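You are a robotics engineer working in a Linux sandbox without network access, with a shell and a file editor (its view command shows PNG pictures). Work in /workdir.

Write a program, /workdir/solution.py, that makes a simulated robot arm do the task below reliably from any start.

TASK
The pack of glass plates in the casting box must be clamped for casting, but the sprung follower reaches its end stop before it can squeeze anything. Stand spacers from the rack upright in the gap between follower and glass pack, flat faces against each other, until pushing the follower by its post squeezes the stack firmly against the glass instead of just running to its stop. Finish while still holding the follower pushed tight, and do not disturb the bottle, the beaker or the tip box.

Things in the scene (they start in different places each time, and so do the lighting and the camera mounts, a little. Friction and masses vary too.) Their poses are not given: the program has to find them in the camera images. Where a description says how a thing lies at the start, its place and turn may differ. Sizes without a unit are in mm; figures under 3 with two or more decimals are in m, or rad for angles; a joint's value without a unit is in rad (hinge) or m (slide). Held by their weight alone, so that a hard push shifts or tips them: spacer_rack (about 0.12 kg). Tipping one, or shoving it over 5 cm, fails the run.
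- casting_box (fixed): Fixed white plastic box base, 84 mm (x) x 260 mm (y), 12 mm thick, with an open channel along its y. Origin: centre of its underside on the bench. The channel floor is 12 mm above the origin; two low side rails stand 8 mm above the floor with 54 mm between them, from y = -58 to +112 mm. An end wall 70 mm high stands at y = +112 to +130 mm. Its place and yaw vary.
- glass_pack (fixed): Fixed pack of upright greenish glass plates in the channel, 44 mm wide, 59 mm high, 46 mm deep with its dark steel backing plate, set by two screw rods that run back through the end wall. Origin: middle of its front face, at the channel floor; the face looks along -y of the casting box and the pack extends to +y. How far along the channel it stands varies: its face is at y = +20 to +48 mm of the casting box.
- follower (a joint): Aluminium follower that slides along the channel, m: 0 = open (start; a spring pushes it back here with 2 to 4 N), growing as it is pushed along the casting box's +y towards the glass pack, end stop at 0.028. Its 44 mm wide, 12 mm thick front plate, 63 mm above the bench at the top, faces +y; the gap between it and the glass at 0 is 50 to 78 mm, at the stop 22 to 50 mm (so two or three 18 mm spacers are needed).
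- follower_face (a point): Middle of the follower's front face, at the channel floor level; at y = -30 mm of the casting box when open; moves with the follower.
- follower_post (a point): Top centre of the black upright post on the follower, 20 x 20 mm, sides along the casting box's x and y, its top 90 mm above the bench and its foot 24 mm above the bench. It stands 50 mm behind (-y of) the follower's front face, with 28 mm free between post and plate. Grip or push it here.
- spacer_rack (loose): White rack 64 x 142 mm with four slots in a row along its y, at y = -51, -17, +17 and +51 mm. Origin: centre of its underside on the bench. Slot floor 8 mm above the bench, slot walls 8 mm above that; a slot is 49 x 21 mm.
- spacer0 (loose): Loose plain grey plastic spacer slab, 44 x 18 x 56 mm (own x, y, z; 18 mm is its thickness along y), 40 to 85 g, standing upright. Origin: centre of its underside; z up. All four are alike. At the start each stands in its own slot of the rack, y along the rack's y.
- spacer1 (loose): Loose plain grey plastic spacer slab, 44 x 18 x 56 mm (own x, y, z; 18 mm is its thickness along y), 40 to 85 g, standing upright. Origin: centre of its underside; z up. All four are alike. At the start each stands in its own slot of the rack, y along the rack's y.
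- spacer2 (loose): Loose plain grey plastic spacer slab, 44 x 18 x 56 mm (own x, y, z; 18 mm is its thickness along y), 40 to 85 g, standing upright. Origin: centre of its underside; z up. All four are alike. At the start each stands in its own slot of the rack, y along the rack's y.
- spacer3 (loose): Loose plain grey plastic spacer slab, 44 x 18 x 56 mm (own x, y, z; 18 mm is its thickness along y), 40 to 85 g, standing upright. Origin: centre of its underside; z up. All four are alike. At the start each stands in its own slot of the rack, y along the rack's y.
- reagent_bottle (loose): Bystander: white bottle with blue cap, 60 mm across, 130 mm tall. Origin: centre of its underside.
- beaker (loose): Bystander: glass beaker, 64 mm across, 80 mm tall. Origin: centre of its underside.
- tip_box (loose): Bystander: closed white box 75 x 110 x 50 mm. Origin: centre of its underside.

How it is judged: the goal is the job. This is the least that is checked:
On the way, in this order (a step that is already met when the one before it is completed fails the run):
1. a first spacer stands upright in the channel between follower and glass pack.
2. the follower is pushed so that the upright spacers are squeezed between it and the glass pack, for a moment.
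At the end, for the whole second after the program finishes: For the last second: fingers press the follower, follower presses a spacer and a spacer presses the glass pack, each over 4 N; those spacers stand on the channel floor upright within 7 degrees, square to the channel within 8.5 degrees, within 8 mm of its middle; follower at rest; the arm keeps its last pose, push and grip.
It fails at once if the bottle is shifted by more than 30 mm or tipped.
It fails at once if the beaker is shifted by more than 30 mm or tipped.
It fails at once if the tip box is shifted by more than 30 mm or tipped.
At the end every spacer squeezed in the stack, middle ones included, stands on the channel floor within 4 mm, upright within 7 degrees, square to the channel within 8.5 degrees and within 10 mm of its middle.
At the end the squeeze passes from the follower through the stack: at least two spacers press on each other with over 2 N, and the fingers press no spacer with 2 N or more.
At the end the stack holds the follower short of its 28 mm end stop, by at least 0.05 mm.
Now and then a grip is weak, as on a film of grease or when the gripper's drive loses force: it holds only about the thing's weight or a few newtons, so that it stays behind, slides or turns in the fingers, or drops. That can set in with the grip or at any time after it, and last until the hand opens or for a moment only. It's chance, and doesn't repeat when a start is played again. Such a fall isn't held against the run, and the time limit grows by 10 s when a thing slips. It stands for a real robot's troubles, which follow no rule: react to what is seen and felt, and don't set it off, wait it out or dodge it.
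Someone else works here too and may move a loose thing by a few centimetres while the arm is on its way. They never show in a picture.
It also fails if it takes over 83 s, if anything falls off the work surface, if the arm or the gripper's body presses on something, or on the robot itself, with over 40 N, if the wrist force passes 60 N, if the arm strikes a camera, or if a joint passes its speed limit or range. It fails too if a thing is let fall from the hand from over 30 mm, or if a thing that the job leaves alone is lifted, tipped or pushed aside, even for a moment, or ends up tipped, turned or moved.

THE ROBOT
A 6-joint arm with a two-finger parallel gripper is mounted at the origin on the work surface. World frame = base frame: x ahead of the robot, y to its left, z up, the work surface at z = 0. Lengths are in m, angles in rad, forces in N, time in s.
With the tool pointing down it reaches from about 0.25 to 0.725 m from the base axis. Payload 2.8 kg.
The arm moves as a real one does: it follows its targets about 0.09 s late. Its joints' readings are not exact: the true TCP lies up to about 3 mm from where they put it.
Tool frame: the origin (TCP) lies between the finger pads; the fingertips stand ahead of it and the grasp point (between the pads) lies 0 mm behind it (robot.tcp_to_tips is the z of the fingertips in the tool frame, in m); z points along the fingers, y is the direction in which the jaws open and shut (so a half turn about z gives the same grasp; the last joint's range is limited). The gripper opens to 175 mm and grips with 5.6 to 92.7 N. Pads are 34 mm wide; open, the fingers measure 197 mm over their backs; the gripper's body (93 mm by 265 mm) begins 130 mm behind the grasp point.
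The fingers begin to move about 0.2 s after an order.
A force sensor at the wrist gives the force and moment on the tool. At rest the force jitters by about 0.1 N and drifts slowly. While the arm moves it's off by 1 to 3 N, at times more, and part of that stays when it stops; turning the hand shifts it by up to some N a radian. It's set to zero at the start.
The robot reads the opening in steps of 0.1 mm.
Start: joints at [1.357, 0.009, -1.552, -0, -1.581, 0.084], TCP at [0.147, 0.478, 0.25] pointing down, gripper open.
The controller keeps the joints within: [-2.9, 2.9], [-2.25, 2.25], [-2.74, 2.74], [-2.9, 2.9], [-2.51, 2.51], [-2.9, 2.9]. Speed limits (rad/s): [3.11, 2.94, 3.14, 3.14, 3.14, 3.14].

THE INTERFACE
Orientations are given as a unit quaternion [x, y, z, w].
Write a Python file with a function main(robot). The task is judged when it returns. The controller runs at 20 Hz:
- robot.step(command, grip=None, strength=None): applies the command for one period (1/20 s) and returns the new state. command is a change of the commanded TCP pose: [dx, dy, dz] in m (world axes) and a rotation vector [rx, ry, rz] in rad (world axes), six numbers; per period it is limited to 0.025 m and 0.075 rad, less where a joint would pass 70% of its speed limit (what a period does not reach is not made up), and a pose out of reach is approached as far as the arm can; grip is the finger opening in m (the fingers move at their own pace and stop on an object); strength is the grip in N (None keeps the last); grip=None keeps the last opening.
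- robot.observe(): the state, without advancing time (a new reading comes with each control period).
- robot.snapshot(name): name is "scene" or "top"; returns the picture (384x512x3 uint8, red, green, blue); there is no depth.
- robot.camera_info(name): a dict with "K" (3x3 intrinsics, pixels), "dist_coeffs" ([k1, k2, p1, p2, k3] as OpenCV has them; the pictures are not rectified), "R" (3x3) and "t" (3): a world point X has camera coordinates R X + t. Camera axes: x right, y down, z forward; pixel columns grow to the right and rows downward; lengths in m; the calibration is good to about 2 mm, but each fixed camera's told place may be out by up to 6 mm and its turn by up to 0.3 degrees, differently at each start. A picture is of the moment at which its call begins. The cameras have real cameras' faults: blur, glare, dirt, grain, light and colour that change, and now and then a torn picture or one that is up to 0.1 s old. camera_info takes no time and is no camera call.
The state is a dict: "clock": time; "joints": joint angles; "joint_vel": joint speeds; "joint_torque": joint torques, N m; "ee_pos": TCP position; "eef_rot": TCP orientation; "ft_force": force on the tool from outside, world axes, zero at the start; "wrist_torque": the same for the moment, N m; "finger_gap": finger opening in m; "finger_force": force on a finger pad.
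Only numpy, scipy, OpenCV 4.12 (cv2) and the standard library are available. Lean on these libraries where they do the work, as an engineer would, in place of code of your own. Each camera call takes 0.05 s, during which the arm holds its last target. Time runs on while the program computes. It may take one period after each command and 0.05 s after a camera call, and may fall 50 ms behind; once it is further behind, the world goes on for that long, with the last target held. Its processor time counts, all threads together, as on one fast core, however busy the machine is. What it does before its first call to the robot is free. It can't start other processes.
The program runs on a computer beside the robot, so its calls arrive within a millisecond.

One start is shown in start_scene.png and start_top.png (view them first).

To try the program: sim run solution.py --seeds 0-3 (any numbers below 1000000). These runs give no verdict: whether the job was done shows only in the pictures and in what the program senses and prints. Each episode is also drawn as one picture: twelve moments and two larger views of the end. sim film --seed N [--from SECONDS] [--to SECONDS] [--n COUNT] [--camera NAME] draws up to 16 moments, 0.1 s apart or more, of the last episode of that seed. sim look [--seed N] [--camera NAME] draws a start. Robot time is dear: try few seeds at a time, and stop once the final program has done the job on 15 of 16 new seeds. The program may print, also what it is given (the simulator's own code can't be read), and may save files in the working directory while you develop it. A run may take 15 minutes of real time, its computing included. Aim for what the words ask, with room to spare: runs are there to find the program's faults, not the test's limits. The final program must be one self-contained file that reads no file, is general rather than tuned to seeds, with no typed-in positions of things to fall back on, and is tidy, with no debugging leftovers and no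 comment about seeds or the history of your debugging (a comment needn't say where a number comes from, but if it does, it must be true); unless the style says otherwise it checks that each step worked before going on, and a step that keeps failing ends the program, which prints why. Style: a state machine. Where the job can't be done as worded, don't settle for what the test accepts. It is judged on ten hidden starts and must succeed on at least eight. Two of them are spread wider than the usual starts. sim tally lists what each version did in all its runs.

View /workdir/start_scene.png

View /workdir/start_top.png

```bash
cd /workdir; ls -la; sim --help; sim run --help; sim look --help; sim film --help; nproc; python3 -c "import cv2,scipy,sys;print(cv2.__version__,scipy.__version__,sys.version)"
```

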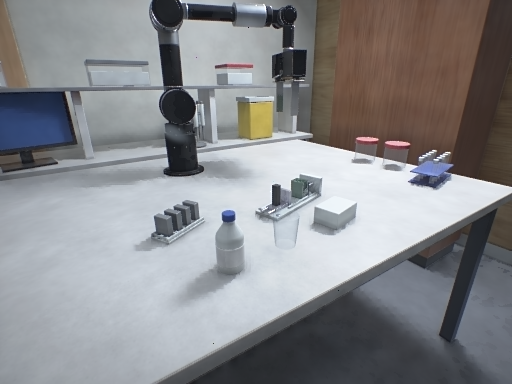

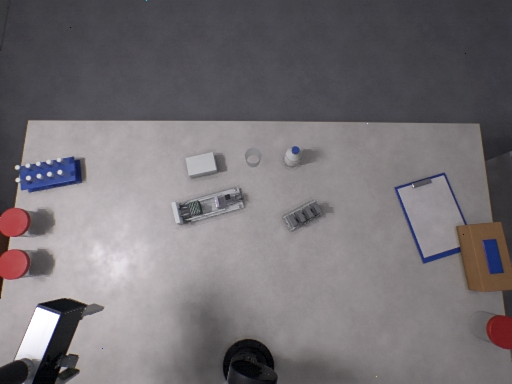

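```text
total 420
drwxr-xr-x  3 agent agent   4096 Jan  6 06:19 .
drwxr-xr-x 23 root  root    4096 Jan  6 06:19 ..
drwxr-xr-x  2 agent agent   4096 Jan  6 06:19 pics
-rw-r--r--  1 agent agent 195822 Jan  1  1970 start_scene.png
-rw-r--r--  1 agent agent 220142 Jan  1  1970 start_top.png
usage: sim [-h] {run,look,film,tally} ...

positional arguments:
  {run,look,film,tally}

options:
  -h, --help            show this help message and exit
usage: sim run [-h] [--seeds SEEDS] [--film] program

positional arguments:
  program

options:
  -h, --help     show this help message and exit
  --seeds SEEDS
  --film
usage: sim look [-h] [--seed SEED] [--camera CAMERA]

options:
  -h, --help       show this help message and exit
  --seed SEED
  --camera CAMERA
usage: sim film [-h] [--seed SEED] [--from START] [--to STOP] [--n N]
                [--camera CAMERA]

options:
  -h, --help       show this help message and exit
  --seed SEED
  --from START
  --to STOP
  --n N
  --camera CAMERA
4
4.12.0 1.16.1 3.13.15 (main, Aug  5 2026, 12:25:43) [GCC 15.3.0]
```

```bash
cd /workdir; mkdir -p data; cat > collect.py <<'E'
import numpy as np, pickle, time, os
def main(robot):
    d={}
    print([a for a in dir(robot) if not a.startswith('_')], robot.tcp_to_tips)
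    s=robot.observe(); print(s)
    for n in ('scene','top'):
        d[n+'_info']=robot.camera_info(n); d[n]=[]
    for i in range(6):
        for n in ('scene','top'): d[n].append(robot.snapshot(n))
    print(d['scene_info'],d['top_info'])
    k=len(os.listdir('data'))
    pickle.dump(d,open('data/d%02d.pkl'%k,'wb'))
E
time sim run collect.py --seeds 0-3; ls data pics; sim tally
```

```text
seed 0: ran (1.9 s)
  peaks (forces smoothed over 0.04 s; joint_speed as a share of its limit): {'wrist_N': 0.03, 'joint_speed': 0.0}
  printed:
    ['IKError', 'camera_info', 'observe', 'snapshot', 'step', 'tcp_to_tips'] 0.011
    {'clock': 0.0, 'joints': array([ 1.35657536e+00,  8.91037886e-03, -1.55229212e+00,  1.17705048e-04,
           -1.58090183e+00,  8.35352095e-02]), 'joint_vel': array([ 4.75311383e-04, -4.28013916e-04,  4.75985444e-05, -4.14680022e-04,
           -1.61194667e-03, -2.84808869e-04]), 'joint_torque': array([ 1.92055873e-03, -3.38717695e+01,  3.14355545e+01, -1.17035449e+00,
            1.41270188e-02,  1.42129732e-03]), 'ee_pos': array([0.14666949, 0.47794037, 0.24926182]), 'eef_rot': array([ 8.04168720e-01,  5.94401043e-01, -2.31138127e-04,  1.24464884e-04]), 'ft_force': array([0., 0., 0.]), 'wrist_torque': array([-6.72903191e-05, -9.46796288e-04,  5.72726921e-04]), 'finger_force': 0.0, 'finger_gap': 0.17493}
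    {'K': array([[278.93333333,   0.        , 255.76666667],
           [  0.        , 278.93333333, 191.76666667],
           [  0.        ,   0.        ,   1.        ]]), 'dist_coeffs': array([0., 0., 0., 0., 0.]), 'R': array([[ 0.54325077,  0.83956127,  0.00393364],
           [ 0.32206459, -0.20406531, -0.92446295],
           [-0.77534057,  0.5034821 , -0.3812516 ]]), 't': array([-0.3360432 , -0.12496132,  1.28784648])} {'K': array([[314.928,   0.   , 248.756],
           [  0.   , 314.112, 193.3  ],
           [  0.   ,   0.   ,   1.   ]]), 'dist_coeffs': array([-0.05142,  0.05377, -0.00019,  0.00067, -0.01749]), 'R': array([[-0.00728458, -0.99997206,  0.00167474],
           [-0.9803519 ,  0.00681148, -0.1971389 ],
           [ 0.19712199, -0.00307791, -0.98037414]]), 't': array([-0.00286327,  0.62272231,  1.09926639])}
seed 1: ran (1.9 s)
  peaks (forces smoothed over 0.04 s; joint_speed as a share of its limit): {'wrist_N': 0.03, 'joint_speed': 0.0}
  printed:
    ['IKError', 'camera_info', 'observe', 'snapshot', 'step', 'tcp_to_tips'] 0.011
    {'clock': 0.0, 'joints': array([ 1.35660565e+00,  8.93813895e-03, -1.55233437e+00,  8.75538224e-05,
           -1.58089327e+00,  8.36153305e-02]), 'joint_vel': array([-2.90591018e-04,  1.11893861e-04,  2.10952323e-04,  1.80087343e-07,
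            5.19320639e-04,  6.81584074e-04]), 'joint_torque': array([ 2.71194629e-03, -3.38765550e+01,  3.14373608e+01, -1.16981253e+00,
            1.81597537e-02,  3.35998042e-03]), 'ee_pos': array([0.14666365, 0.47792835, 0.2492286 ]), 'eef_rot': array([ 8.04183613e-01,  5.94380882e-01, -2.44285566e-04,  1.56070925e-04]), 'ft_force': array([0., 0., 0.]), 'wrist_torque': array([0.01097391, 0.00731552, 0.00413509]), 'finger_force': 0.0, 'finger_gap': 0.17493}
    {'K': array([[278.93333333,   0.        , 255.76666667],
           [  0.        , 278.93333333, 191.76666667],
           [  0.        ,   0.        ,   1.        ]]), 'dist_coeffs': array([0., 0., 0., 0., 0.]), 'R': array([[ 0.56764192,  0.82322458,  0.00916173],
           [ 0.28272504, -0.18447298, -0.941295  ],
           [-0.77320709,  0.53690875, -0.3374608 ]]), 't': array([-0.35780864, -0.10375885,  1.28254382])} {'K': array([[314.928,   0.   , 248.756],
           [  0.   , 314.112, 193.3  ],
           [  0.   ,   0.   ,   1.   ]]), 'dist_coeffs': array([-0.05142,  0.05377, -0.00019,  0.00067, -0.01749]), 'R': array([[-4.11893751e-02, -9.99107328e-01, -9.37993309e-03],
           [-9.77876031e-01,  4.22375365e-02, -2.04876691e-01],
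           [ 2.05089988e-01,  7.33668870e-04, -9.78742846e-01]]), 't': array([0.03380114, 0.61791741, 1.11837895])}
seed 2: ran (1.9 s)
  peaks (forces smoothed over 0.04 s; joint_speed as a share of its limit): {'wrist_N': 0.03, 'joint_speed': 0.0}
  printed:
    ['IKError', 'camera_info', 'observe', 'snapshot', 'step', 'tcp_to_tips'] 0.011
    {'clock': 0.0, 'joints': array([ 1.35664642e+00,  8.93917575e-03, -1.55231488e+00,  1.14880344e-04,
           -1.58092623e+00,  8.36396318e-02]), 'joint_vel': array([-4.28707388e-04, -5.79609469e-04,  1.86104896e-03,  4.45885065e-04,
           -1.73420244e-05, -1.09920181e-03]), 'joint_torque': array([ 1.93366889e-03, -3.38797719e+01,  3.14354119e+01, -1.17042724e+00,
            1.44581605e-02, -2.66726203e-03]), 'ee_pos': array([0.14663243, 0.47793129, 0.24923636]), 'eef_rot': array([ 8.04178635e-01,  5.94387612e-01, -2.58744773e-04,  1.50593383e-04]), 'ft_force': array([0., 0., 0.]), 'wrist_torque': array([-0.00016846,  0.00159427,  0.00120223]), 'finger_force': 0.0, 'finger_gap': 0.17493}
    {'K': array([[278.93333333,   0.        , 255.76666667],
           [  0.        , 278.93333333, 191.76666667],
           [  0.        ,   0.        ,   1.        ]]), 'dist_coeffs': array([0., 0., 0., 0., 0.]), 'R': array([[ 0.52747193,  0.84927578, -0.02245031],
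           [ 0.30656248, -0.21491326, -0.92727112],
           [-0.79233377,  0.48222707, -0.3737168 ]]), 't': array([-0.31875794, -0.12701192,  1.30444563])} {'K': array([[314.928,   0.   , 248.756],
           [  0.   , 314.112, 193.3  ],
           [  0.   ,   0.   ,   1.   ]]), 'dist_coeffs': array([-0.05142,  0.05377, -0.00019,  0.00067, -0.01749]), 'R': array([[-0.11117948, -0.99379794,  0.00218695],
           [-0.97334649,  0.10844682, -0.20207894],
           [ 0.20058846, -0.02459569, -0.9793668 ]]), 't': array([0.06408006, 0.62270089, 1.12433272])}
seed 3: ran (1.9 s)
  peaks (forces smoothed over 0.04 s; joint_speed as a share of its limit): {'wrist_N': 0.03, 'joint_speed': 0.0}
  printed:
    ['IKError', 'camera_info', 'observe', 'snapshot', 'step', 'tcp_to_tips'] 0.011
    {'clock': 0.0, 'joints': array([ 1.35661704e+00,  8.93372548e-03, -1.55234514e+00,  1.11438003e-04,
           -1.58085250e+00,  8.35993699e-02]), 'joint_vel': array([-0.00061111,  0.00047003,  0.00127794,  0.00066636, -0.00090724,
           -0.00083911]), 'joint_torque': array([-1.12076507e-03, -3.38851766e+01,  3.14345898e+01, -1.16633297e+00,
            1.61802775e-02, -5.61815131e-04]), 'ee_pos': array([0.14665154, 0.47794386, 0.24922425]), 'eef_rot': array([ 8.04175418e-01,  5.94391976e-01, -2.39227647e-04,  1.35747645e-04]), 'ft_force': array([0., 0., 0.]), 'wrist_torque': array([-0.00863915,  0.00135313,  0.00658584]), 'finger_force': 0.0, 'finger_gap': 0.17493}
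    {'K': array([[278.93333333,   0.        , 255.76666667],
           [  0.        , 278.93333333, 191.76666667],
           [  0.        ,   0.        ,   1.        ]]), 'dist_coeffs': array([0., 0., 0., 0., 0.]), 'R': array([[ 0.53901013,  0.84227733, -0.00608174],
           [ 0.31332619, -0.20720294, -0.92676515],
           [-0.78185343,  0.49763023, -0.37559203]]), 't': array([-0.32827446, -0.13438801,  1.30561886])} {'K': array([[314.928,   0.   , 248.756],
           [  0.   , 314.112, 193.3  ],
           [  0.   ,   0.   ,   1.   ]]), 'dist_coeffs': array([-0.05142,  0.05377, -0.00019,  0.00067, -0.01749]), 'R': array([[ 0.02309309, -0.9997134 , -0.00631057],
           [-0.98504815, -0.02167548, -0.17091028],
           [ 0.17072451,  0.01016306, -0.98526639]]), 't': array([0.00549983, 0.60472313, 1.14116443])}
4 run
data:
d00.pkl
d01.pkl
d02.pkl
d03.pkl

pics:
version 1, collect.py: 4 runs, on seeds 0-3; peak wrist force 0 N, highest fall 0 mm, largest shift of a thing to be left alone 0 mm
The program as it stands hasn't run.

real	0m11.747s
user	0m0.048s
sys	0m0.004s
```

```bash
cd /workdir; cat > view.py <<'E'
import pickle,cv2,numpy as np,sys
def crop(d,n,z=5):
    im=np.mean(d[n],0).astype(np.uint8)
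    if n=='top': c=im[130:270,140:360]
    else: c=im[150:290,130:370][:, :220]
    return cv2.resize(c,None,fx=z,fy=z,interpolation=cv2.INTER_CUBIC)
rows=[]
for k in sys.argv[1:]:
    d=pickle.load(open('data/d%02d.pkl'%int(k),'rb'))
    rows.append(np.hstack([crop(d,'top',4),crop(d,'scene',4)]))
cv2.imwrite('v.png',np.vstack(rows)[:,:,::-1])
E
python3 view.py 0 1; cp v.png v0.png; python3 view.py 2 3; sim look --seed 0 --camera scene; ls pics
```

View /workdir/v0.png

View /workdir/v.png

```text
picture: /workdir/pics/look_1.png
look_1.png
```

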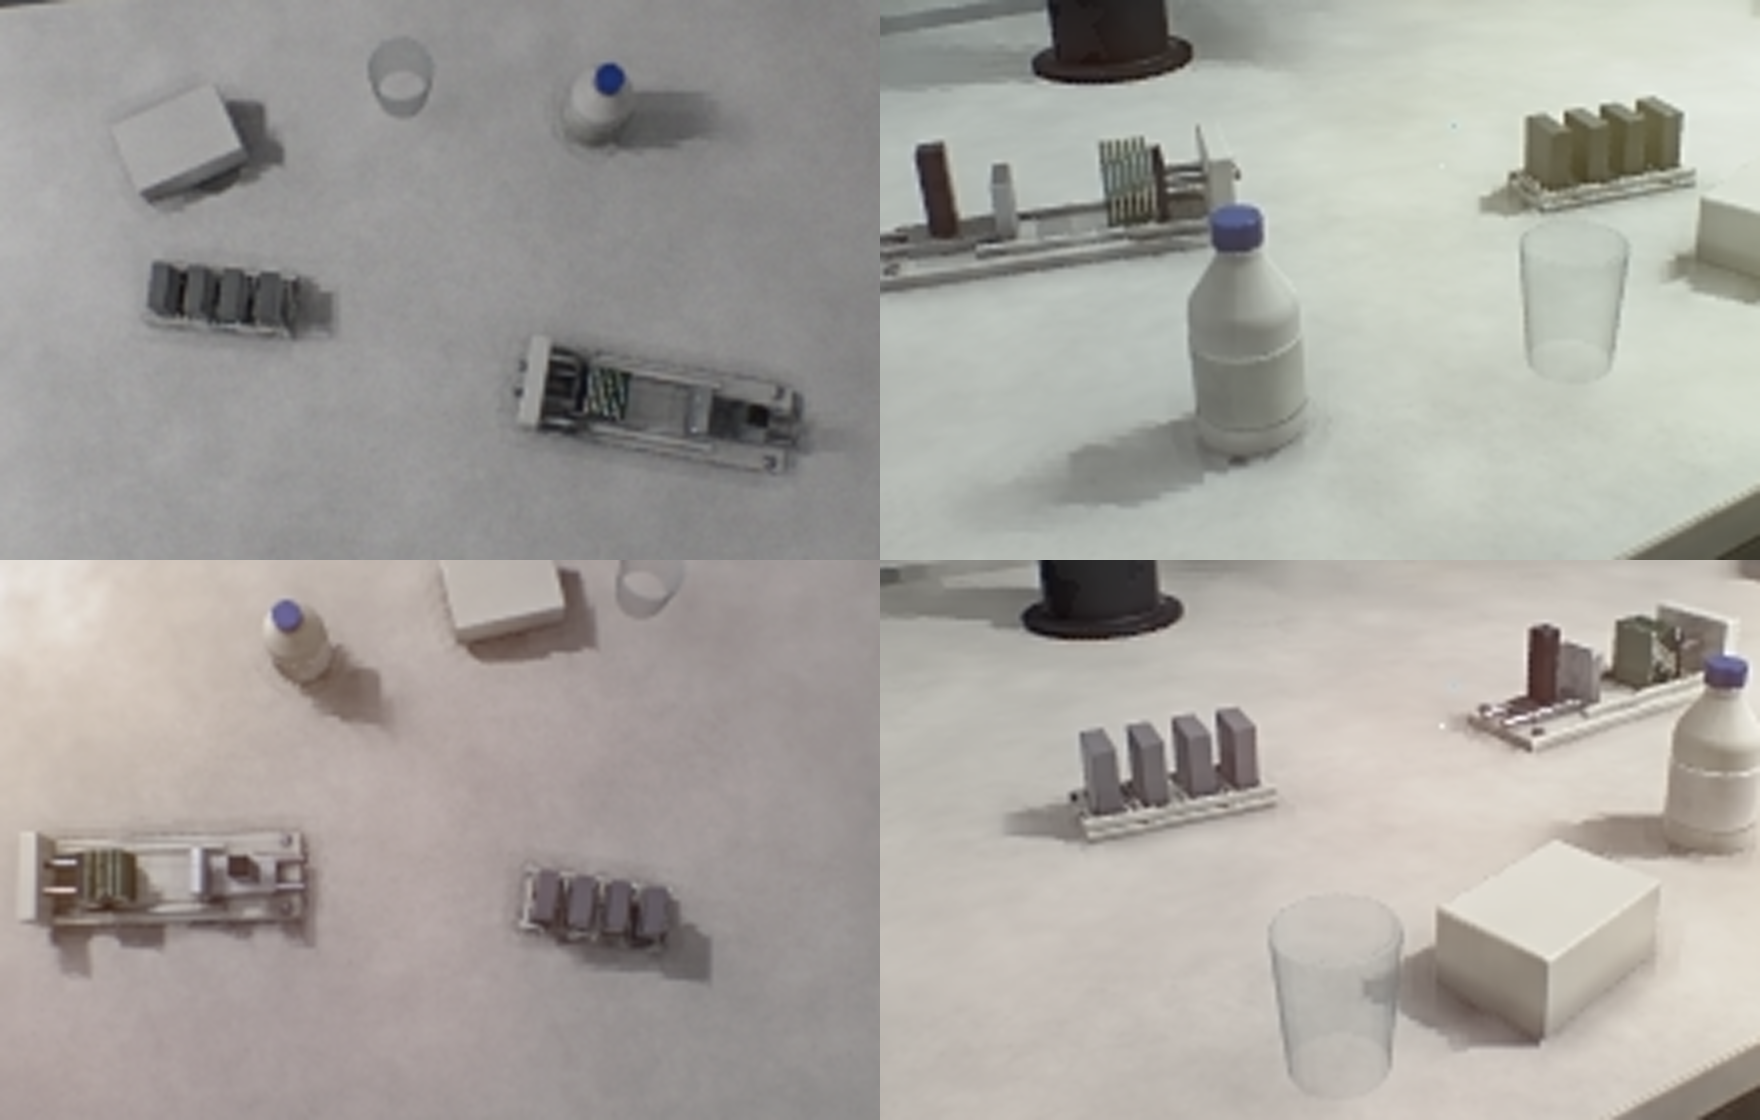

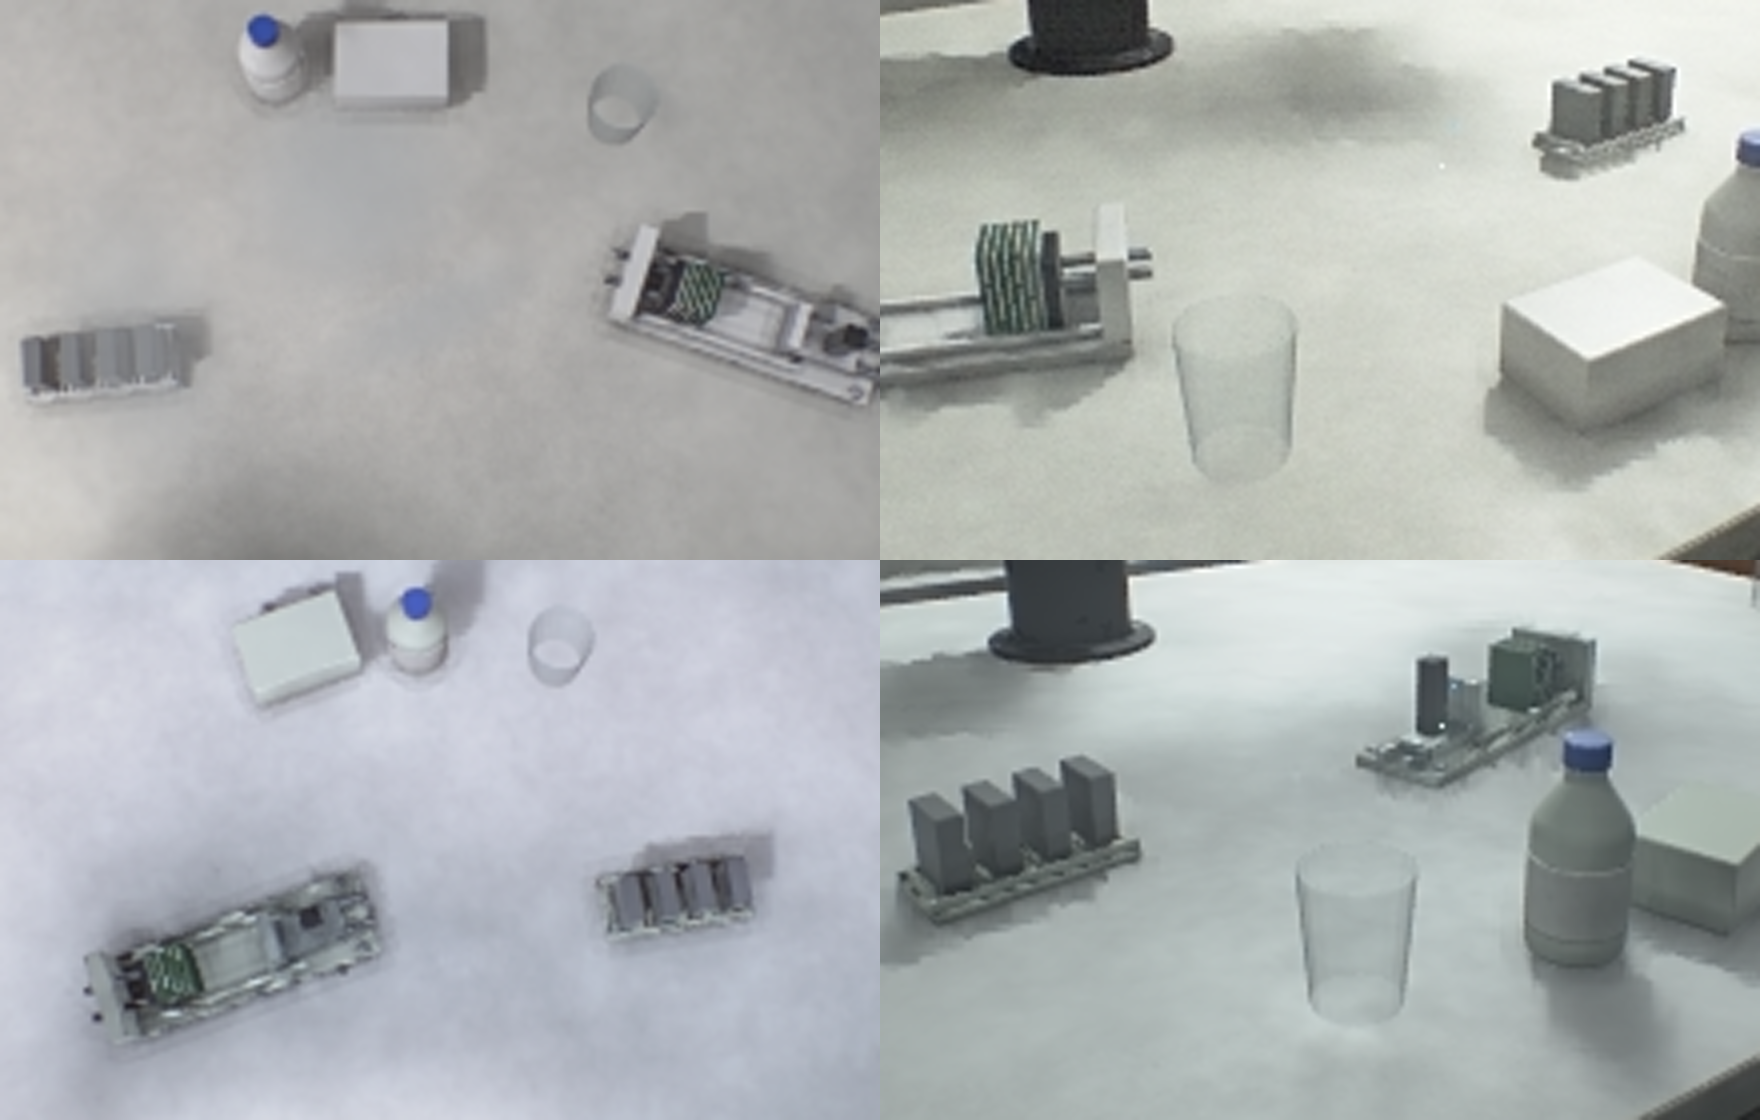

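View /workdir/pics/look_1.png

```bash
cd /workdir; sim look --seed 0 --camera foo; sed -i '/print/d; s/range(6)/range(4)/' collect.py; sim run collect.py --seeds 4-23 | grep -v peaks | tail -3; ls data pics; python3 -c "
import pickle,cv2,numpy as np
ims=[]
for k in range(24):
    d=pickle.load(open('data/d%02d.pkl'%k,'rb')); ims.append(cv2.resize(d['top'][0][110:290,110:400],None,fx=1.5,fy=1.5))
cv2.imwrite('v.png',np.vstack([np.hstack(ims[i:i+4]) for i in range(0,24,4)])[:,:,::-1])"
```

View /workdir/v.png

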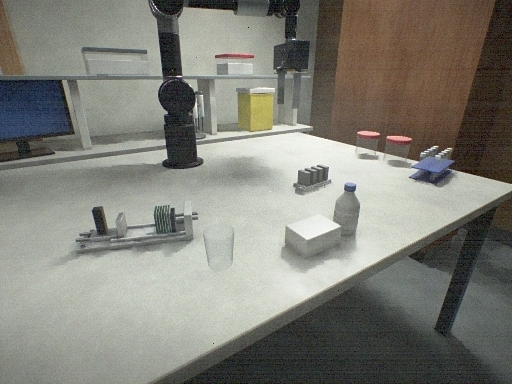

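```text
seed 22: ran (1.7 s)
seed 23: ran (1.7 s)
20 run
data:
d00.pkl
d01.pkl
d02.pkl
d03.pkl
d04.pkl
d05.pkl
d06.pkl
d07.pkl
d08.pkl
d09.pkl
d10.pkl
d11.pkl
d12.pkl
d13.pkl
d14.pkl
d15.pkl
d16.pkl
d17.pkl
d18.pkl
d19.pkl
d20.pkl
d21.pkl
d22.pkl
d23.pkl

pics:
look_1.png
refused: cameras: scene, top
```

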